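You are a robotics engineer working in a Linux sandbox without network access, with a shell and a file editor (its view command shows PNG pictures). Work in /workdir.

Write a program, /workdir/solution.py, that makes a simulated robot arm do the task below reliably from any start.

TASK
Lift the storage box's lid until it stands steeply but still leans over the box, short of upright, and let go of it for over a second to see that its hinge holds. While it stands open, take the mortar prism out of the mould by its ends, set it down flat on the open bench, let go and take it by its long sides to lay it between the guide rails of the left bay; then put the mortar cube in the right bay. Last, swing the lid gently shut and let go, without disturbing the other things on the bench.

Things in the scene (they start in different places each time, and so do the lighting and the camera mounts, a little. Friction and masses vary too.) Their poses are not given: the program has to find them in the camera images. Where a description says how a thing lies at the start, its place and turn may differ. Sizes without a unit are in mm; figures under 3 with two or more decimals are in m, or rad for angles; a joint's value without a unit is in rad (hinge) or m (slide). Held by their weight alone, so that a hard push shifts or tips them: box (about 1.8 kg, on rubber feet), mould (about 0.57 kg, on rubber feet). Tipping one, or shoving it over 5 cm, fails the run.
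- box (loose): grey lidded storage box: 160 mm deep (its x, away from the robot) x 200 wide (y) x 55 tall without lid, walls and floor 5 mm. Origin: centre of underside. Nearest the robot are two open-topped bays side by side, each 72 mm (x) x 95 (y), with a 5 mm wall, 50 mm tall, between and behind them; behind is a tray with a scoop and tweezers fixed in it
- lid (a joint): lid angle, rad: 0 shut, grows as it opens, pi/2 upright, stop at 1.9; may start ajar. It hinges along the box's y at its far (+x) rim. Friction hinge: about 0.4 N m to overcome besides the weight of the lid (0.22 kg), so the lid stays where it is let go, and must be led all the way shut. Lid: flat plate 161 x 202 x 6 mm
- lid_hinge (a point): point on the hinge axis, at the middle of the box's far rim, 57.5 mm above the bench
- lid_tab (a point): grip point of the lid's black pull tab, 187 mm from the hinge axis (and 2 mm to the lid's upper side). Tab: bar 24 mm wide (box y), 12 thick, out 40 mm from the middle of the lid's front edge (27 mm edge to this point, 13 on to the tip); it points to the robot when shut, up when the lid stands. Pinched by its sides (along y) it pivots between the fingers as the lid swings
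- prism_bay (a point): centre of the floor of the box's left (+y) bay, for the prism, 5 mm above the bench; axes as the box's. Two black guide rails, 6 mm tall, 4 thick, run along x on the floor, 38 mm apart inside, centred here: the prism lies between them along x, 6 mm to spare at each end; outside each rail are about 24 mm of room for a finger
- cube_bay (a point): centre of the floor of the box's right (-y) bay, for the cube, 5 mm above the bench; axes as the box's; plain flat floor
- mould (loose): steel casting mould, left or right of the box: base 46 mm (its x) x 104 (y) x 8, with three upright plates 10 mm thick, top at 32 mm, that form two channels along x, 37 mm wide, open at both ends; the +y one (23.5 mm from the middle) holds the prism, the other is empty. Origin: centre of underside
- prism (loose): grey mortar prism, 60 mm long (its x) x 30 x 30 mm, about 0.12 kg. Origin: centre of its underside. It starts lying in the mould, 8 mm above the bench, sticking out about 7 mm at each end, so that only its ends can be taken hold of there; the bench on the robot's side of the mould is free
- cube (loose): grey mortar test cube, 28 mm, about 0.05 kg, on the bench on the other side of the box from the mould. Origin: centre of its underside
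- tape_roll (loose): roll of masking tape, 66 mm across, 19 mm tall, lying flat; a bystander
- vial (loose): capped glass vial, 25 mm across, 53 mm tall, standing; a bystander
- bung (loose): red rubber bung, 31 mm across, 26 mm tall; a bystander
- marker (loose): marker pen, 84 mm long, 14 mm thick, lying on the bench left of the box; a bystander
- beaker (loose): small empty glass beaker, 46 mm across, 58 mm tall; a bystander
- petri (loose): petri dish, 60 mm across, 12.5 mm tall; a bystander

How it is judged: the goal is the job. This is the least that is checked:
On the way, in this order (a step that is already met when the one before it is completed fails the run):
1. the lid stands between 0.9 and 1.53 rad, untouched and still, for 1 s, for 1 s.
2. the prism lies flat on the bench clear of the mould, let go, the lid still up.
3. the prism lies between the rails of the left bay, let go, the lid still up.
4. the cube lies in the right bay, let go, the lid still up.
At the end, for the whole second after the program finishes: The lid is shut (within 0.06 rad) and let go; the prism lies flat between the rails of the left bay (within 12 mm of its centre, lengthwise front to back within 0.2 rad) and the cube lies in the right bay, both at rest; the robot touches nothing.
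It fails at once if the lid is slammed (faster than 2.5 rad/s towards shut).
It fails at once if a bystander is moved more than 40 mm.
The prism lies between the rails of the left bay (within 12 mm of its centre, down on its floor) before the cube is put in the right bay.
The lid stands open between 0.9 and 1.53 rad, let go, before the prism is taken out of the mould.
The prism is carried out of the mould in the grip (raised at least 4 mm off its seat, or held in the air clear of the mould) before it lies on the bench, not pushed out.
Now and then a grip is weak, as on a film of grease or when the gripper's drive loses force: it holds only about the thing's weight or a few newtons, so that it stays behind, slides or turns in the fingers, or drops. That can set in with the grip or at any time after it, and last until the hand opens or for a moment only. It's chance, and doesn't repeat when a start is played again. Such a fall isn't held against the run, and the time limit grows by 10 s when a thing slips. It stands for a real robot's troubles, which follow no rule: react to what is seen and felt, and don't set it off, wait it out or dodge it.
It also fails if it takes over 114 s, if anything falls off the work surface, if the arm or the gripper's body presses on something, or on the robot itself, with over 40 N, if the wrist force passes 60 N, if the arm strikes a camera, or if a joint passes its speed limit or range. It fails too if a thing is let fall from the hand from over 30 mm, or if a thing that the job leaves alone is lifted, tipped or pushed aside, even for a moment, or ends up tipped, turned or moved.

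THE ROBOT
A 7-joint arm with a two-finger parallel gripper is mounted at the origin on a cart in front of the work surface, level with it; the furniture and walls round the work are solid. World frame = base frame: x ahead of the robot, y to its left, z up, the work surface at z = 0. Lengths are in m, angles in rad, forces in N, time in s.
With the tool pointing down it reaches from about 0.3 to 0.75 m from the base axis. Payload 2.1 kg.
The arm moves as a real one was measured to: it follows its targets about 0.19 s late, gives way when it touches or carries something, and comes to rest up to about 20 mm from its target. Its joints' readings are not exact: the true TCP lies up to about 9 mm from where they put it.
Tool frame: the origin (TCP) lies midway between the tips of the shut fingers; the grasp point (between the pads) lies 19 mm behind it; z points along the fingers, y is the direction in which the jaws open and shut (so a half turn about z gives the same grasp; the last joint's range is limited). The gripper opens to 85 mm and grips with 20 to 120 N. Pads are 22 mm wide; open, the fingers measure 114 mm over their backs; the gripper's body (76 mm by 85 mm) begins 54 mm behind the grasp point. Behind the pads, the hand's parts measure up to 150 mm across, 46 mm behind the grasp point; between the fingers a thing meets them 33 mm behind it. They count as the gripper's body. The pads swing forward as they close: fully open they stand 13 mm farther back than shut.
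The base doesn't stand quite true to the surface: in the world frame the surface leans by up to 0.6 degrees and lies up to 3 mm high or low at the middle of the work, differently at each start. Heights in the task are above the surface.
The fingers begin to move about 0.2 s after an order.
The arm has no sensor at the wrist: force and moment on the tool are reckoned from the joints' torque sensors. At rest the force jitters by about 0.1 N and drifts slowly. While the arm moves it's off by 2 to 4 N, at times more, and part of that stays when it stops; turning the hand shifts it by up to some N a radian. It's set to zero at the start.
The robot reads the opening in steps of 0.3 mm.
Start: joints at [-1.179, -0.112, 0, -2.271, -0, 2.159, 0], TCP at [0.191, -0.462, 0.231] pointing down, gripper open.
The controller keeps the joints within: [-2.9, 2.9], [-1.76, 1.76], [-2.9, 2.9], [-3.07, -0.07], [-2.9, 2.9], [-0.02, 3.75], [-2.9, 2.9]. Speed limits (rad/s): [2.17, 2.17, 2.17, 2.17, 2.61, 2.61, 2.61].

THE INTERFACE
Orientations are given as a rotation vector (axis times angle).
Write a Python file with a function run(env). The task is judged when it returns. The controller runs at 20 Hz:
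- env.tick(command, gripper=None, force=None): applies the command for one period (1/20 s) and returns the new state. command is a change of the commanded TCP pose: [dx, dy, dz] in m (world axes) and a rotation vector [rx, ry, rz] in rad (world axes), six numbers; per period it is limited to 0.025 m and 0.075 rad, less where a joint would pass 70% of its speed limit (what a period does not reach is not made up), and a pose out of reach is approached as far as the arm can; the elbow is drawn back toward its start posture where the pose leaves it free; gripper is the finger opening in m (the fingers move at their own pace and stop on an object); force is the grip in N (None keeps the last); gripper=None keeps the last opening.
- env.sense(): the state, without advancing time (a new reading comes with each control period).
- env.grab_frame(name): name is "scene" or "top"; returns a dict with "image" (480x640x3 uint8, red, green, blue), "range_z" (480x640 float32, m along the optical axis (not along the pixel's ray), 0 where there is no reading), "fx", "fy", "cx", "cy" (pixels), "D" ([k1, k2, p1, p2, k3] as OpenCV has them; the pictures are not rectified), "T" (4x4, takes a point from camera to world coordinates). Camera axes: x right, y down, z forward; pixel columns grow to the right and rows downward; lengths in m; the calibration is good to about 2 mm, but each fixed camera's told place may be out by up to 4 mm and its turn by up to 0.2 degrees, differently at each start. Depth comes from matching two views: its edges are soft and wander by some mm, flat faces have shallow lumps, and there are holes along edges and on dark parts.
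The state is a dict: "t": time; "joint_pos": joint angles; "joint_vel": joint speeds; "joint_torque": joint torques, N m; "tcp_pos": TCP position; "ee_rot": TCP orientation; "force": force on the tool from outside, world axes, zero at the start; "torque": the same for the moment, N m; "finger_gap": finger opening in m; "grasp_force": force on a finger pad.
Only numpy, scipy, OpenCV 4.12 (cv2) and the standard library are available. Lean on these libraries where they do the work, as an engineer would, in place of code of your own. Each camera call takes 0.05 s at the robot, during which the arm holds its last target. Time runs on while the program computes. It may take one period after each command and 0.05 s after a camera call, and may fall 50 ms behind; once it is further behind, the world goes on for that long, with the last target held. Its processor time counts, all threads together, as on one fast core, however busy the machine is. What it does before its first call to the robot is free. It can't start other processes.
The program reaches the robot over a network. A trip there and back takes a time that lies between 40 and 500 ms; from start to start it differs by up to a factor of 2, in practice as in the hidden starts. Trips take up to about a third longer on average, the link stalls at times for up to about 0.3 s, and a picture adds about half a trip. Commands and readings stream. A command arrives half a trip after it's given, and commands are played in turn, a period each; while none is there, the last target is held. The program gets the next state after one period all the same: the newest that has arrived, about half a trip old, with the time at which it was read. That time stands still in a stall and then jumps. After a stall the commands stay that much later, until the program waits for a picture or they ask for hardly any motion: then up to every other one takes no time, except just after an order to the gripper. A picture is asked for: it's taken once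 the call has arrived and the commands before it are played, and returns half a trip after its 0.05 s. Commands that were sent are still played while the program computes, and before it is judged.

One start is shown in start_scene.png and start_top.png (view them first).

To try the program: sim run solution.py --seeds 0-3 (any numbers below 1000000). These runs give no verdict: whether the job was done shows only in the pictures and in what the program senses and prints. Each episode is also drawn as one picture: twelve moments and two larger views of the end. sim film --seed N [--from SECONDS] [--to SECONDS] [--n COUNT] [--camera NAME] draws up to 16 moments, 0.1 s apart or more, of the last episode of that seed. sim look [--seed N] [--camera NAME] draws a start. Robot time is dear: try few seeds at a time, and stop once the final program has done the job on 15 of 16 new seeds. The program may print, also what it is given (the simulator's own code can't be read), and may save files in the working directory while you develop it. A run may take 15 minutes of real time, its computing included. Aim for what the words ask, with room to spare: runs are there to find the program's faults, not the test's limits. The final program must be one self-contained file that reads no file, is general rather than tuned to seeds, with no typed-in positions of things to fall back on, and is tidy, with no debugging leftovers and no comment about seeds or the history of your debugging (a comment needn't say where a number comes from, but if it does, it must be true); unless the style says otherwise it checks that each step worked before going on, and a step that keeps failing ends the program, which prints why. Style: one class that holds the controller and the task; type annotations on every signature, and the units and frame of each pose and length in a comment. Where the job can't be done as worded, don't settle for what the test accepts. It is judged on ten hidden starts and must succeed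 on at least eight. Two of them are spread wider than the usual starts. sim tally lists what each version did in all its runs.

```bash
cd /workdir; ls -la; sim --help; sim run --help; sim look --help; sim film --help; nproc; python -V
```

View /workdir/start_scene.png

View /workdir/start_top.png

```text
total 784
drwxr-xr-x  3 agent agent   4096 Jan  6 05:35 .
drwxr-xr-x 23 root  root    4096 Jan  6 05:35 ..
drwxr-xr-x  2 agent agent   4096 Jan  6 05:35 pics
-rw-r--r--  1 agent agent 338606 Jan  1  1970 start_scene.png
-rw-r--r--  1 agent agent 448578 Jan  1  1970 start_top.png
usage: sim [-h] {run,look,film,tally} ...

positional arguments:
  {run,look,film,tally}

options:
  -h, --help            show this help message and exit
usage: sim run [-h] [--seeds SEEDS] [--film] program

positional arguments:
  program

options:
  -h, --help     show this help message and exit
  --seeds SEEDS
  --film
usage: sim look [-h] [--seed SEED] [--camera CAMERA]

options:
  -h, --help       show this help message and exit
  --seed SEED
  --camera CAMERA
usage: sim film [-h] [--seed SEED] [--from START] [--to STOP] [--n N]
                [--camera CAMERA]

options:
  -h, --help       show this help message and exit
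  --seed SEED
  --from START
  --to STOP
  --n N
  --camera CAMERA
4
Python 3.13.15
```

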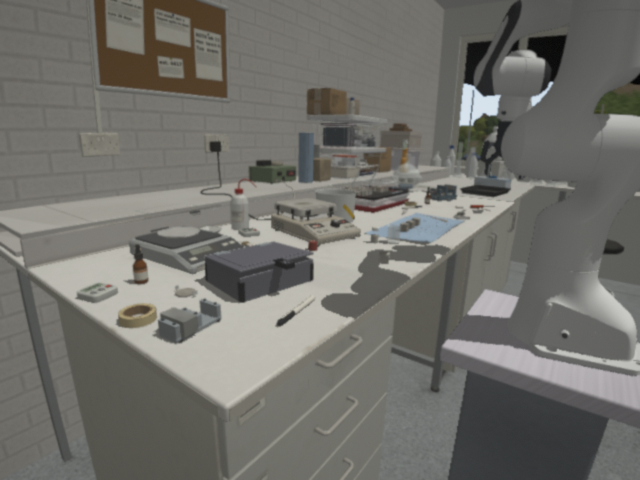

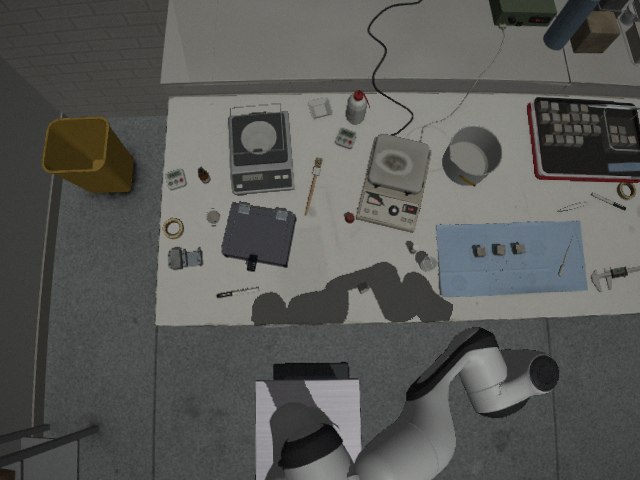

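```bash
cd /workdir; mkdir -p data; cat > cap.py <<'E'
import numpy as np, pickle, time, os
def run(env):
    s=env.sense()
    out={'s':s,'top':[],'scene':[]}
    ts=[]
    for i in range(4):
        for c in ('top','scene'):
            out[c].append(env.grab_frame(c)); ts.append(env.sense()['t'])
    k='%.5f'%out['top'][0]['T'][0,3]
    pickle.dump(out,open('/workdir/data/c_%s.pkl'%k,'wb'))
    print(k,np.round(ts,2)); print(s)
    for c in ('top','scene'):
        print({k:v for k,v in out[c][0].items() if k not in('image','range_z')})
E
time sim run cap.py --seeds 0-1; ls data pics; python -c "import matplotlib; print(1)"
```

```text
seed 0: ran (4.37 s)
  peaks (forces smoothed over 0.04 s; joint_speed as a share of its limit): {'wrist_N': 0.07, 'joint_speed': 0.0}
  printed:
    0.26295 [0.26 0.62 1.05 1.41 1.81 2.15 2.52 2.93]
    {'t': 0.0, 'joint_pos': array([-1.17900484e+00, -1.06690241e-01,  9.61489057e-06, -2.27075160e+00,
            7.83334412e-08,  2.15924864e+00,  9.40388618e-06]), 'joint_vel': array([-0.00326048, -0.00090429, -0.00258888, -0.00012159,  0.00165622,
            0.00476434,  0.00027746]), 'joint_torque': array([ -0.07325804, -26.87426463,  -0.15171949,  22.87330367,
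             0.57685249,   2.58579229,   0.02873985]), 'tcp_pos': array([ 0.19074936, -0.46168219,  0.22888728]), 'ee_rot': array([-2.60911805,  1.74506989,  0.00627937]), 'force': array([0., 0., 0.]), 'torque': array([-0.00349157, -0.00225847, -0.00525187]), 'grasp_force': 0.0, 'finger_gap': 0.085424}
    {'fx': 470.32084475369953, 'fy': 470.32084475369953, 'cx': 318.23148190956016, 'cy': 242.26613369395247, 'D': array([-0.12229852,  0.        ,  0.        ,  0.        ,  0.        ]), 'T': array([[-0.00260011, -0.97843148,  0.20655527,  0.26295484],
           [-0.99998715,  0.00344305,  0.00372156, -0.03370852],
           [-0.00435247, -0.20654294, -0.97842786,  1.4575817 ],
           [ 0.        ,  0.        ,  0.        ,  1.        ]])}
    {'fx': 368.6902380242692, 'fy': 368.6902380242692, 'cx': 321.4684313528432, 'cy': 237.79486590240575, 'D': array([-0.06757286,  0.        ,  0.        ,  0.        ,  0.        ]), 'T': array([[-0.84119592, -0.11700202,  0.5279204 ,  0.01162394],
           [-0.54000685,  0.2322639 , -0.80897842,  0.7214356 ],
           [-0.02796475, -0.96558998, -0.25856133,  0.33312352],
           [ 0.        ,  0.        ,  0.        ,  1.        ]])}
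seed 1: ran (3.93 s)
  peaks (forces smoothed over 0.04 s; joint_speed as a share of its limit): {'wrist_N': 0.06, 'joint_speed': 0.0}
  printed:
    0.27698 [0.22 0.5  0.89 1.2  1.54 1.87 2.18 2.55]
    {'t': 0.0, 'joint_pos': array([-1.17899884e+00, -1.06690227e-01,  1.03471790e-06, -2.27075776e+00,
            1.66982599e-06,  2.15926417e+00, -2.59896938e-06]), 'joint_vel': array([-0.00288118, -0.00018368,  0.00366445,  0.00316318,  0.00207254,
            0.00275739,  0.00141318]), 'joint_torque': array([  0.1929552 , -26.91471851,   0.1440794 ,  22.8756298 ,
             0.59745677,   2.58802039,   0.02757113]), 'tcp_pos': array([ 0.19074921, -0.46168412,  0.22888584]), 'ee_rot': array([-2.60912833,  1.74506055,  0.00626518]), 'force': array([0., 0., 0.]), 'torque': array([ 0.0051826 , -0.01185754,  0.00350817]), 'grasp_force': 0.0, 'finger_gap': 0.085424}
    {'fx': 470.32084475369953, 'fy': 470.32084475369953, 'cx': 318.23148190956016, 'cy': 242.26613369395247, 'D': array([-0.12229852,  0.        ,  0.        ,  0.        ,  0.        ]), 'T': array([[-0.01903429, -0.98423513,  0.17583772,  0.27698315],
           [-0.99980804,  0.01792013, -0.00792214, -0.03624586],
           [ 0.00464622, -0.17595476, -0.98438729,  1.45399813],
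           [ 0.        ,  0.        ,  0.        ,  1.        ]])}
    {'fx': 368.6902380242692, 'fy': 368.6902380242692, 'cx': 321.4684313528432, 'cy': 237.79486590240575, 'D': array([-0.06757286,  0.        ,  0.        ,  0.        ,  0.        ]), 'T': array([[-0.82123684, -0.15455858,  0.54925558,  0.02962575],
           [-0.57057888,  0.21716996, -0.79200818,  0.74126021],
           [ 0.00312985, -0.96381993, -0.26653583,  0.33437143],
           [ 0.        ,  0.        ,  0.        ,  1.        ]])}
2 run
data:
c_0.26295.pkl
c_0.27698.pkl

pics:

real	0m12.718s
user	0m0.022s
sys	0m0.012s
Traceback (most recent call last):
  File "<string>", line 1, in <module>
    import matplotlib; print(1)
    ^^^^^^^^^^^^^^^^^
ModuleNotFoundError: No module named 'matplotlib'
```

```bash
cd /workdir; sed -i 's/range(4)/range(2)/; /print(s)/s/; print(s)//; /for c in (.top.,.scene.):$/{x;s/^/x/;/xx/{x;Q};x}' cap.py; cat cap.py; sim run cap.py --seeds 2-11 | grep -v peaks; ls -tr data; ls pics
```

```text
import numpy as np, pickle, time, os
def run(env):
    s=env.sense()
    out={'s':s,'top':[],'scene':[]}
    ts=[]
    for i in range(2):
        for c in ('top','scene'):
            out[c].append(env.grab_frame(c)); ts.append(env.sense()['t'])
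    k='%.5f'%out['top'][0]['T'][0,3]
    pickle.dump(out,open('/workdir/data/c_%s.pkl'%k,'wb'))
    print(k,np.round(ts,2))
seed 2: ran (2.71 s)
  printed:
    0.24687 [0.28 0.62 0.94 1.3 ]
seed 3: ran (2.45 s)
  printed:
    0.25035 [0.21 0.48 0.79 1.06]
seed 4: ran (3.05 s)
  printed:
    0.27526 [0.32 0.79 1.18 1.59]
seed 5: ran (3.23 s)
  printed:
    0.24080 [0.47 0.92 1.35 1.78]
seed 6: ran (2.63 s)
  printed:
    0.25974 [0.18 0.52 0.82 1.25]
seed 7: ran (3.11 s)
  printed:
    0.25999 [0.34 0.79 1.23 1.68]
seed 8: ran (2.38 s)
  printed:
    0.24455 [0.22 0.52 0.75 1.01]
seed 9: ran (2.61 s)
  printed:
    0.24678 [0.26 0.58 0.88 1.23]
seed 10: ran (2.66 s)
  printed:
    0.26307 [0.24 0.56 0.91 1.25]
seed 11: ran (2.41 s)
  printed:
    0.23690 [0.2  0.48 0.74 1.03]
10 run
c_0.27698.pkl
c_0.26295.pkl
c_0.25035.pkl
c_0.24687.pkl
c_0.27526.pkl
c_0.24080.pkl
c_0.25974.pkl
c_0.24455.pkl
c_0.25999.pkl
c_0.24678.pkl
c_0.26307.pkl
c_0.23690.pkl
```

```bash
cd /workdir; i=0; for k in 0.26295 0.27698 0.24687 0.25035 0.27526 0.24080 0.25974 0.25999 0.24455 0.24678 0.26307 0.23690; do mv data/c_$k.pkl data/s$i.pkl; i=$((i+1)); done
cat > viz.py <<'E'
import numpy as np, cv2, pickle
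def load(i): return pickle.load(open(f'data/s{i}.pkl','rb'))
def cloud(f):
    K=np.array([[f['fx'],0,f['cx']],[0,f['fy'],f['cy']],[0,0,1]])
    uv=np.stack(np.meshgrid(np.arange(640.),np.arange(480.)),-1).reshape(-1,1,2)
    n=cv2.undistortPoints(uv,K,f['D']).reshape(480,640,2)
    r=np.dstack([n,np.ones((480,640))])*f['range_z'][...,None]
    P=r@f['T'][:3,:3].T+f['T'][:3,3]; P[f['range_z']==0]=np.nan
    return P
def hcol(z,lo=-.01,hi=.08):
    c=cv2.applyColorMap(np.uint8(np.clip((np.nan_to_num(z)-lo)/(hi-lo),0,1)*255),cv2.COLORMAP_TURBO); c[np.isnan(z)]=0; return c
if __name__=='__main__':
    t=[];s=[]
    for i in range(12):
        d=load(i)
        t.append(cv2.resize(d['top'][0]['image'][150:350,130:450,::-1],None,fx=2,fy=2,interpolation=cv2.INTER_CUBIC))
        s.append(cv2.resize(d['scene'][0]['image'][180:400,60:480,::-1],None,fx=1.5,fy=1.5,interpolation=cv2.INTER_CUBIC))
    cv2.imwrite('pics/t.png',np.vstack([np.hstack(t[i:i+3]) for i in range(0,12,3)]))
    cv2.imwrite('pics/s.png',np.vstack([np.hstack(s[i:i+3]) for i in range(0,12,3)]))
    d=load(0); f=d['top'][0]; g=d['scene'][0]
    a=np.vstack([f['image'][180:330,140:420,::-1],hcol(cloud(f)[...,2])[180:330,140:420]])
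    b=np.vstack([g['image'][220:370,110:430,::-1],hcol(cloud(g)[...,2])[220:370,110:430]])
    cv2.imwrite('pics/a.png',cv2.resize(a,None,fx=5,fy=5,interpolation=0));cv2.imwrite('pics/b.png',cv2.resize(b,None,fx=5,fy=5,interpolation=0))
E
python viz.py
```

View /workdir/pics/t.png

View /workdir/pics/s.png

View /workdir/pics/a.png

View /workdir/pics/b.png

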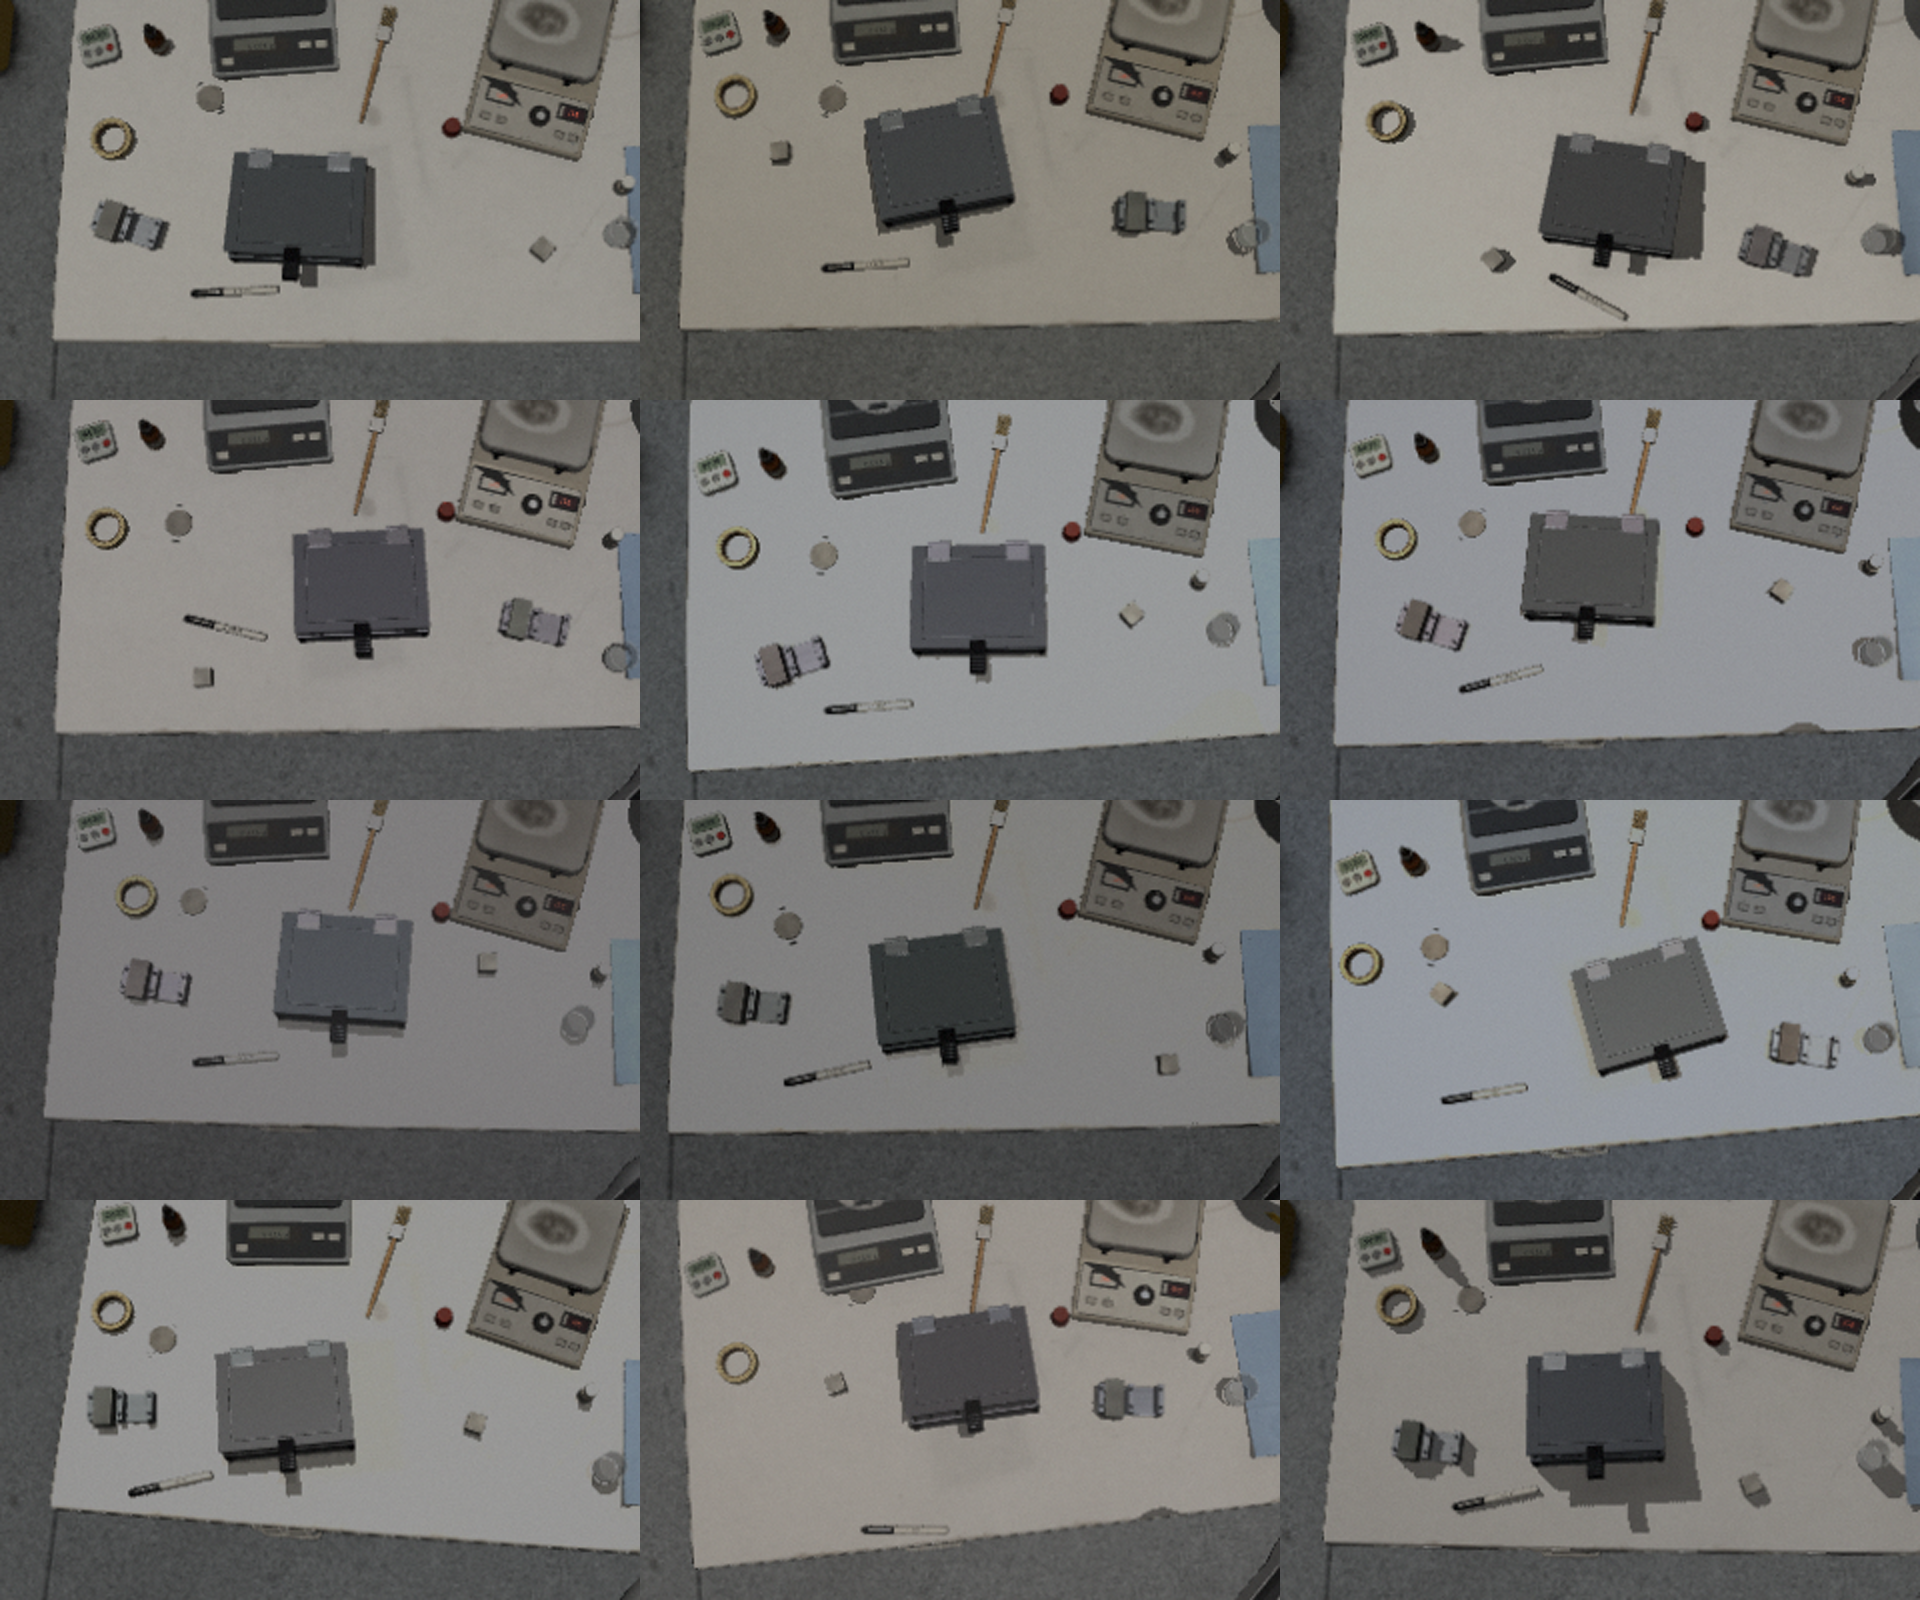

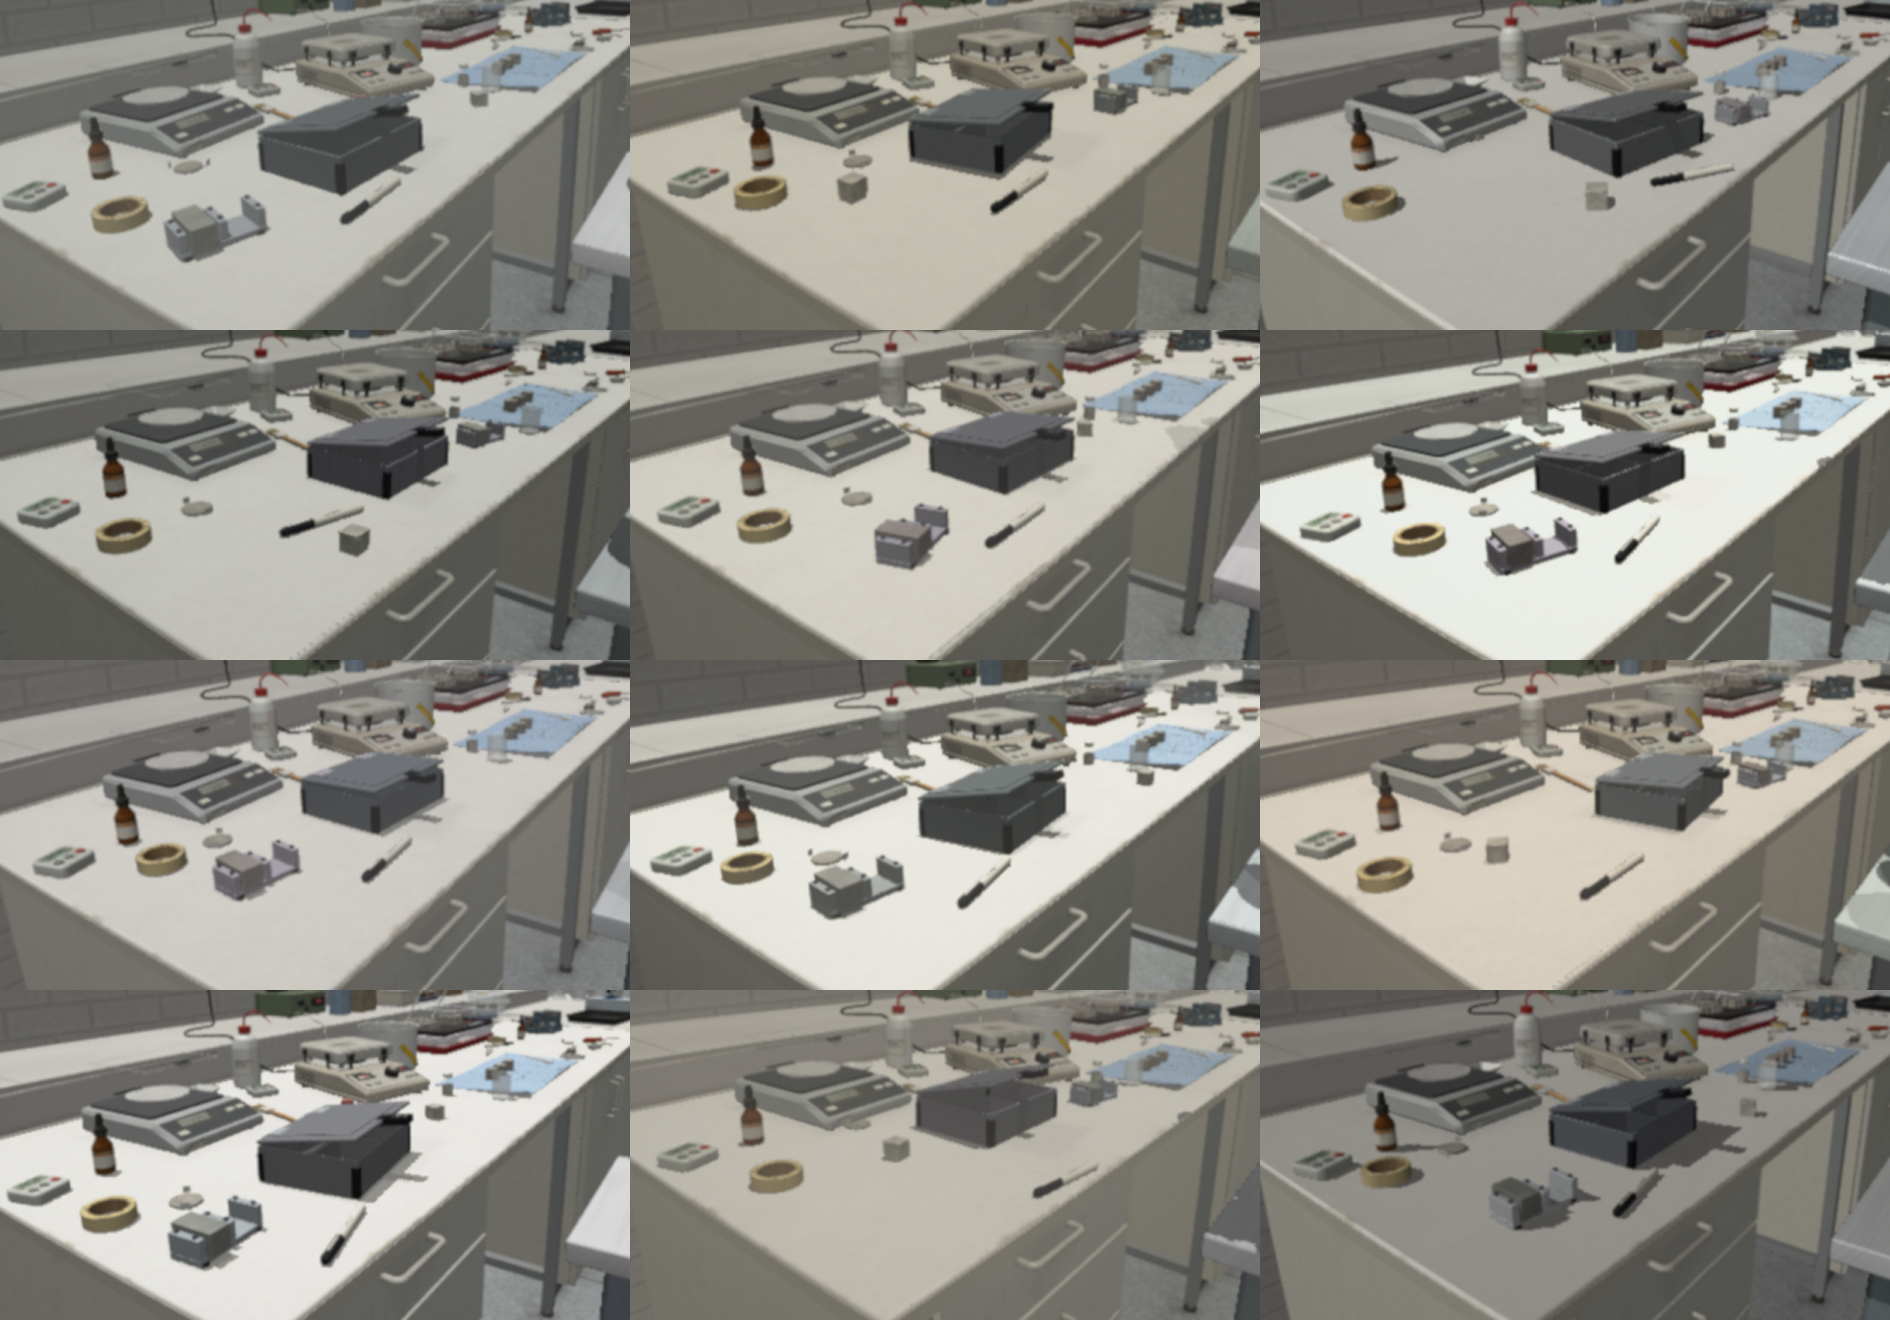

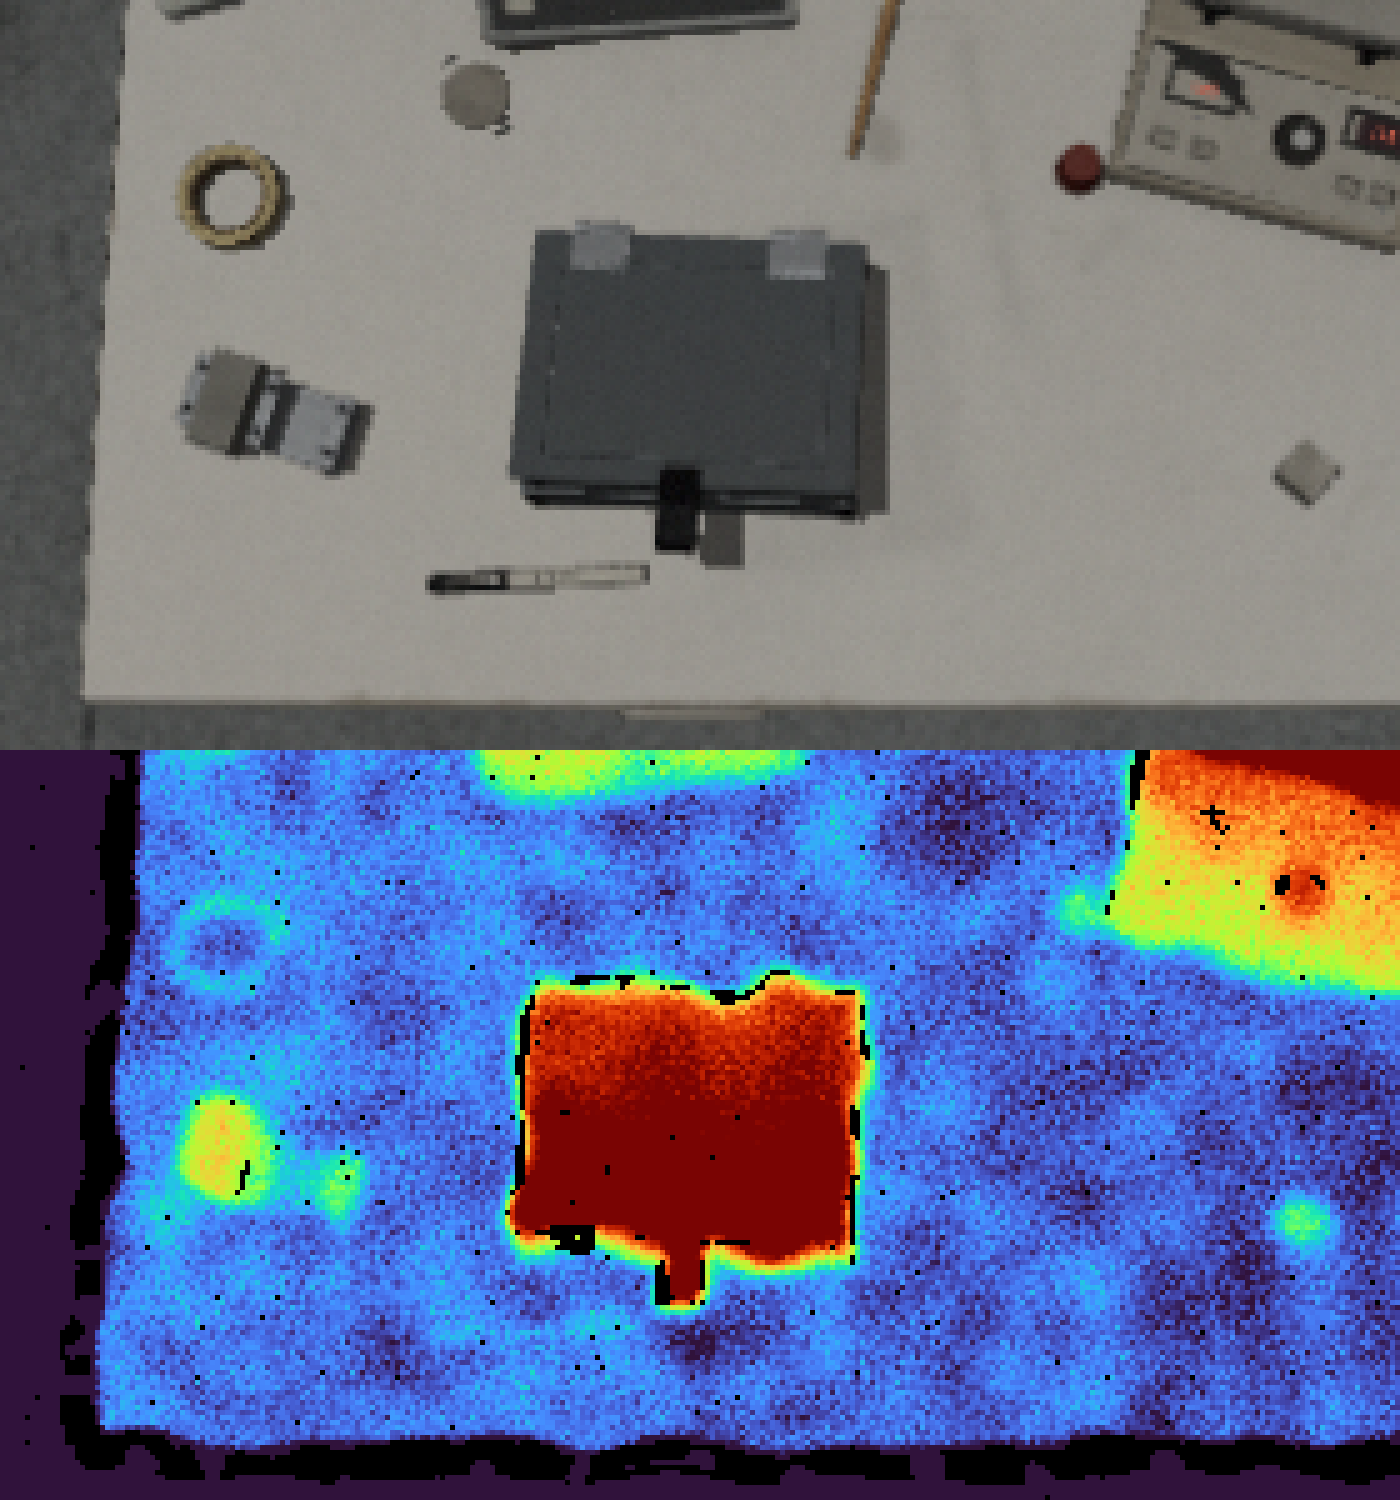

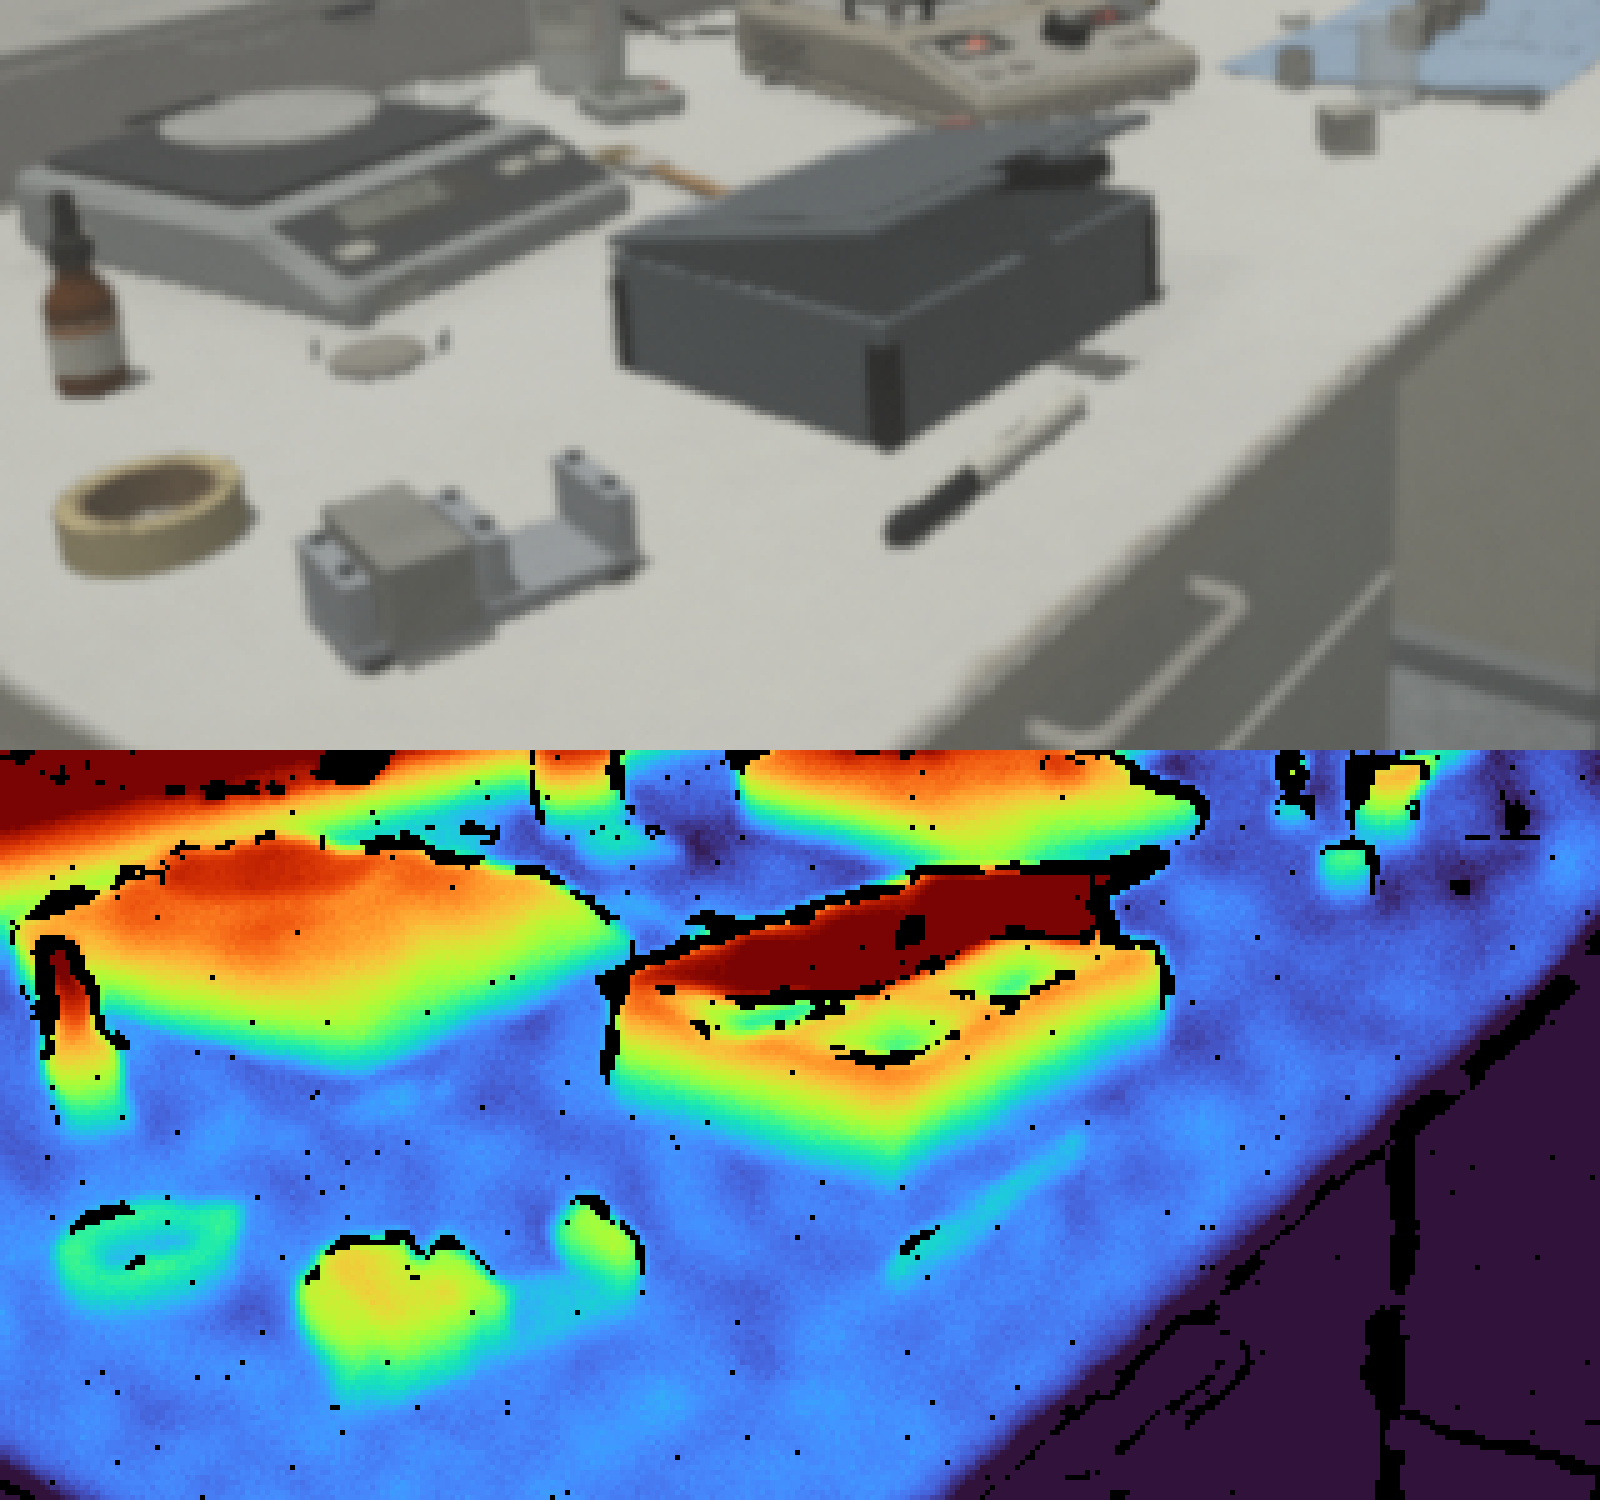

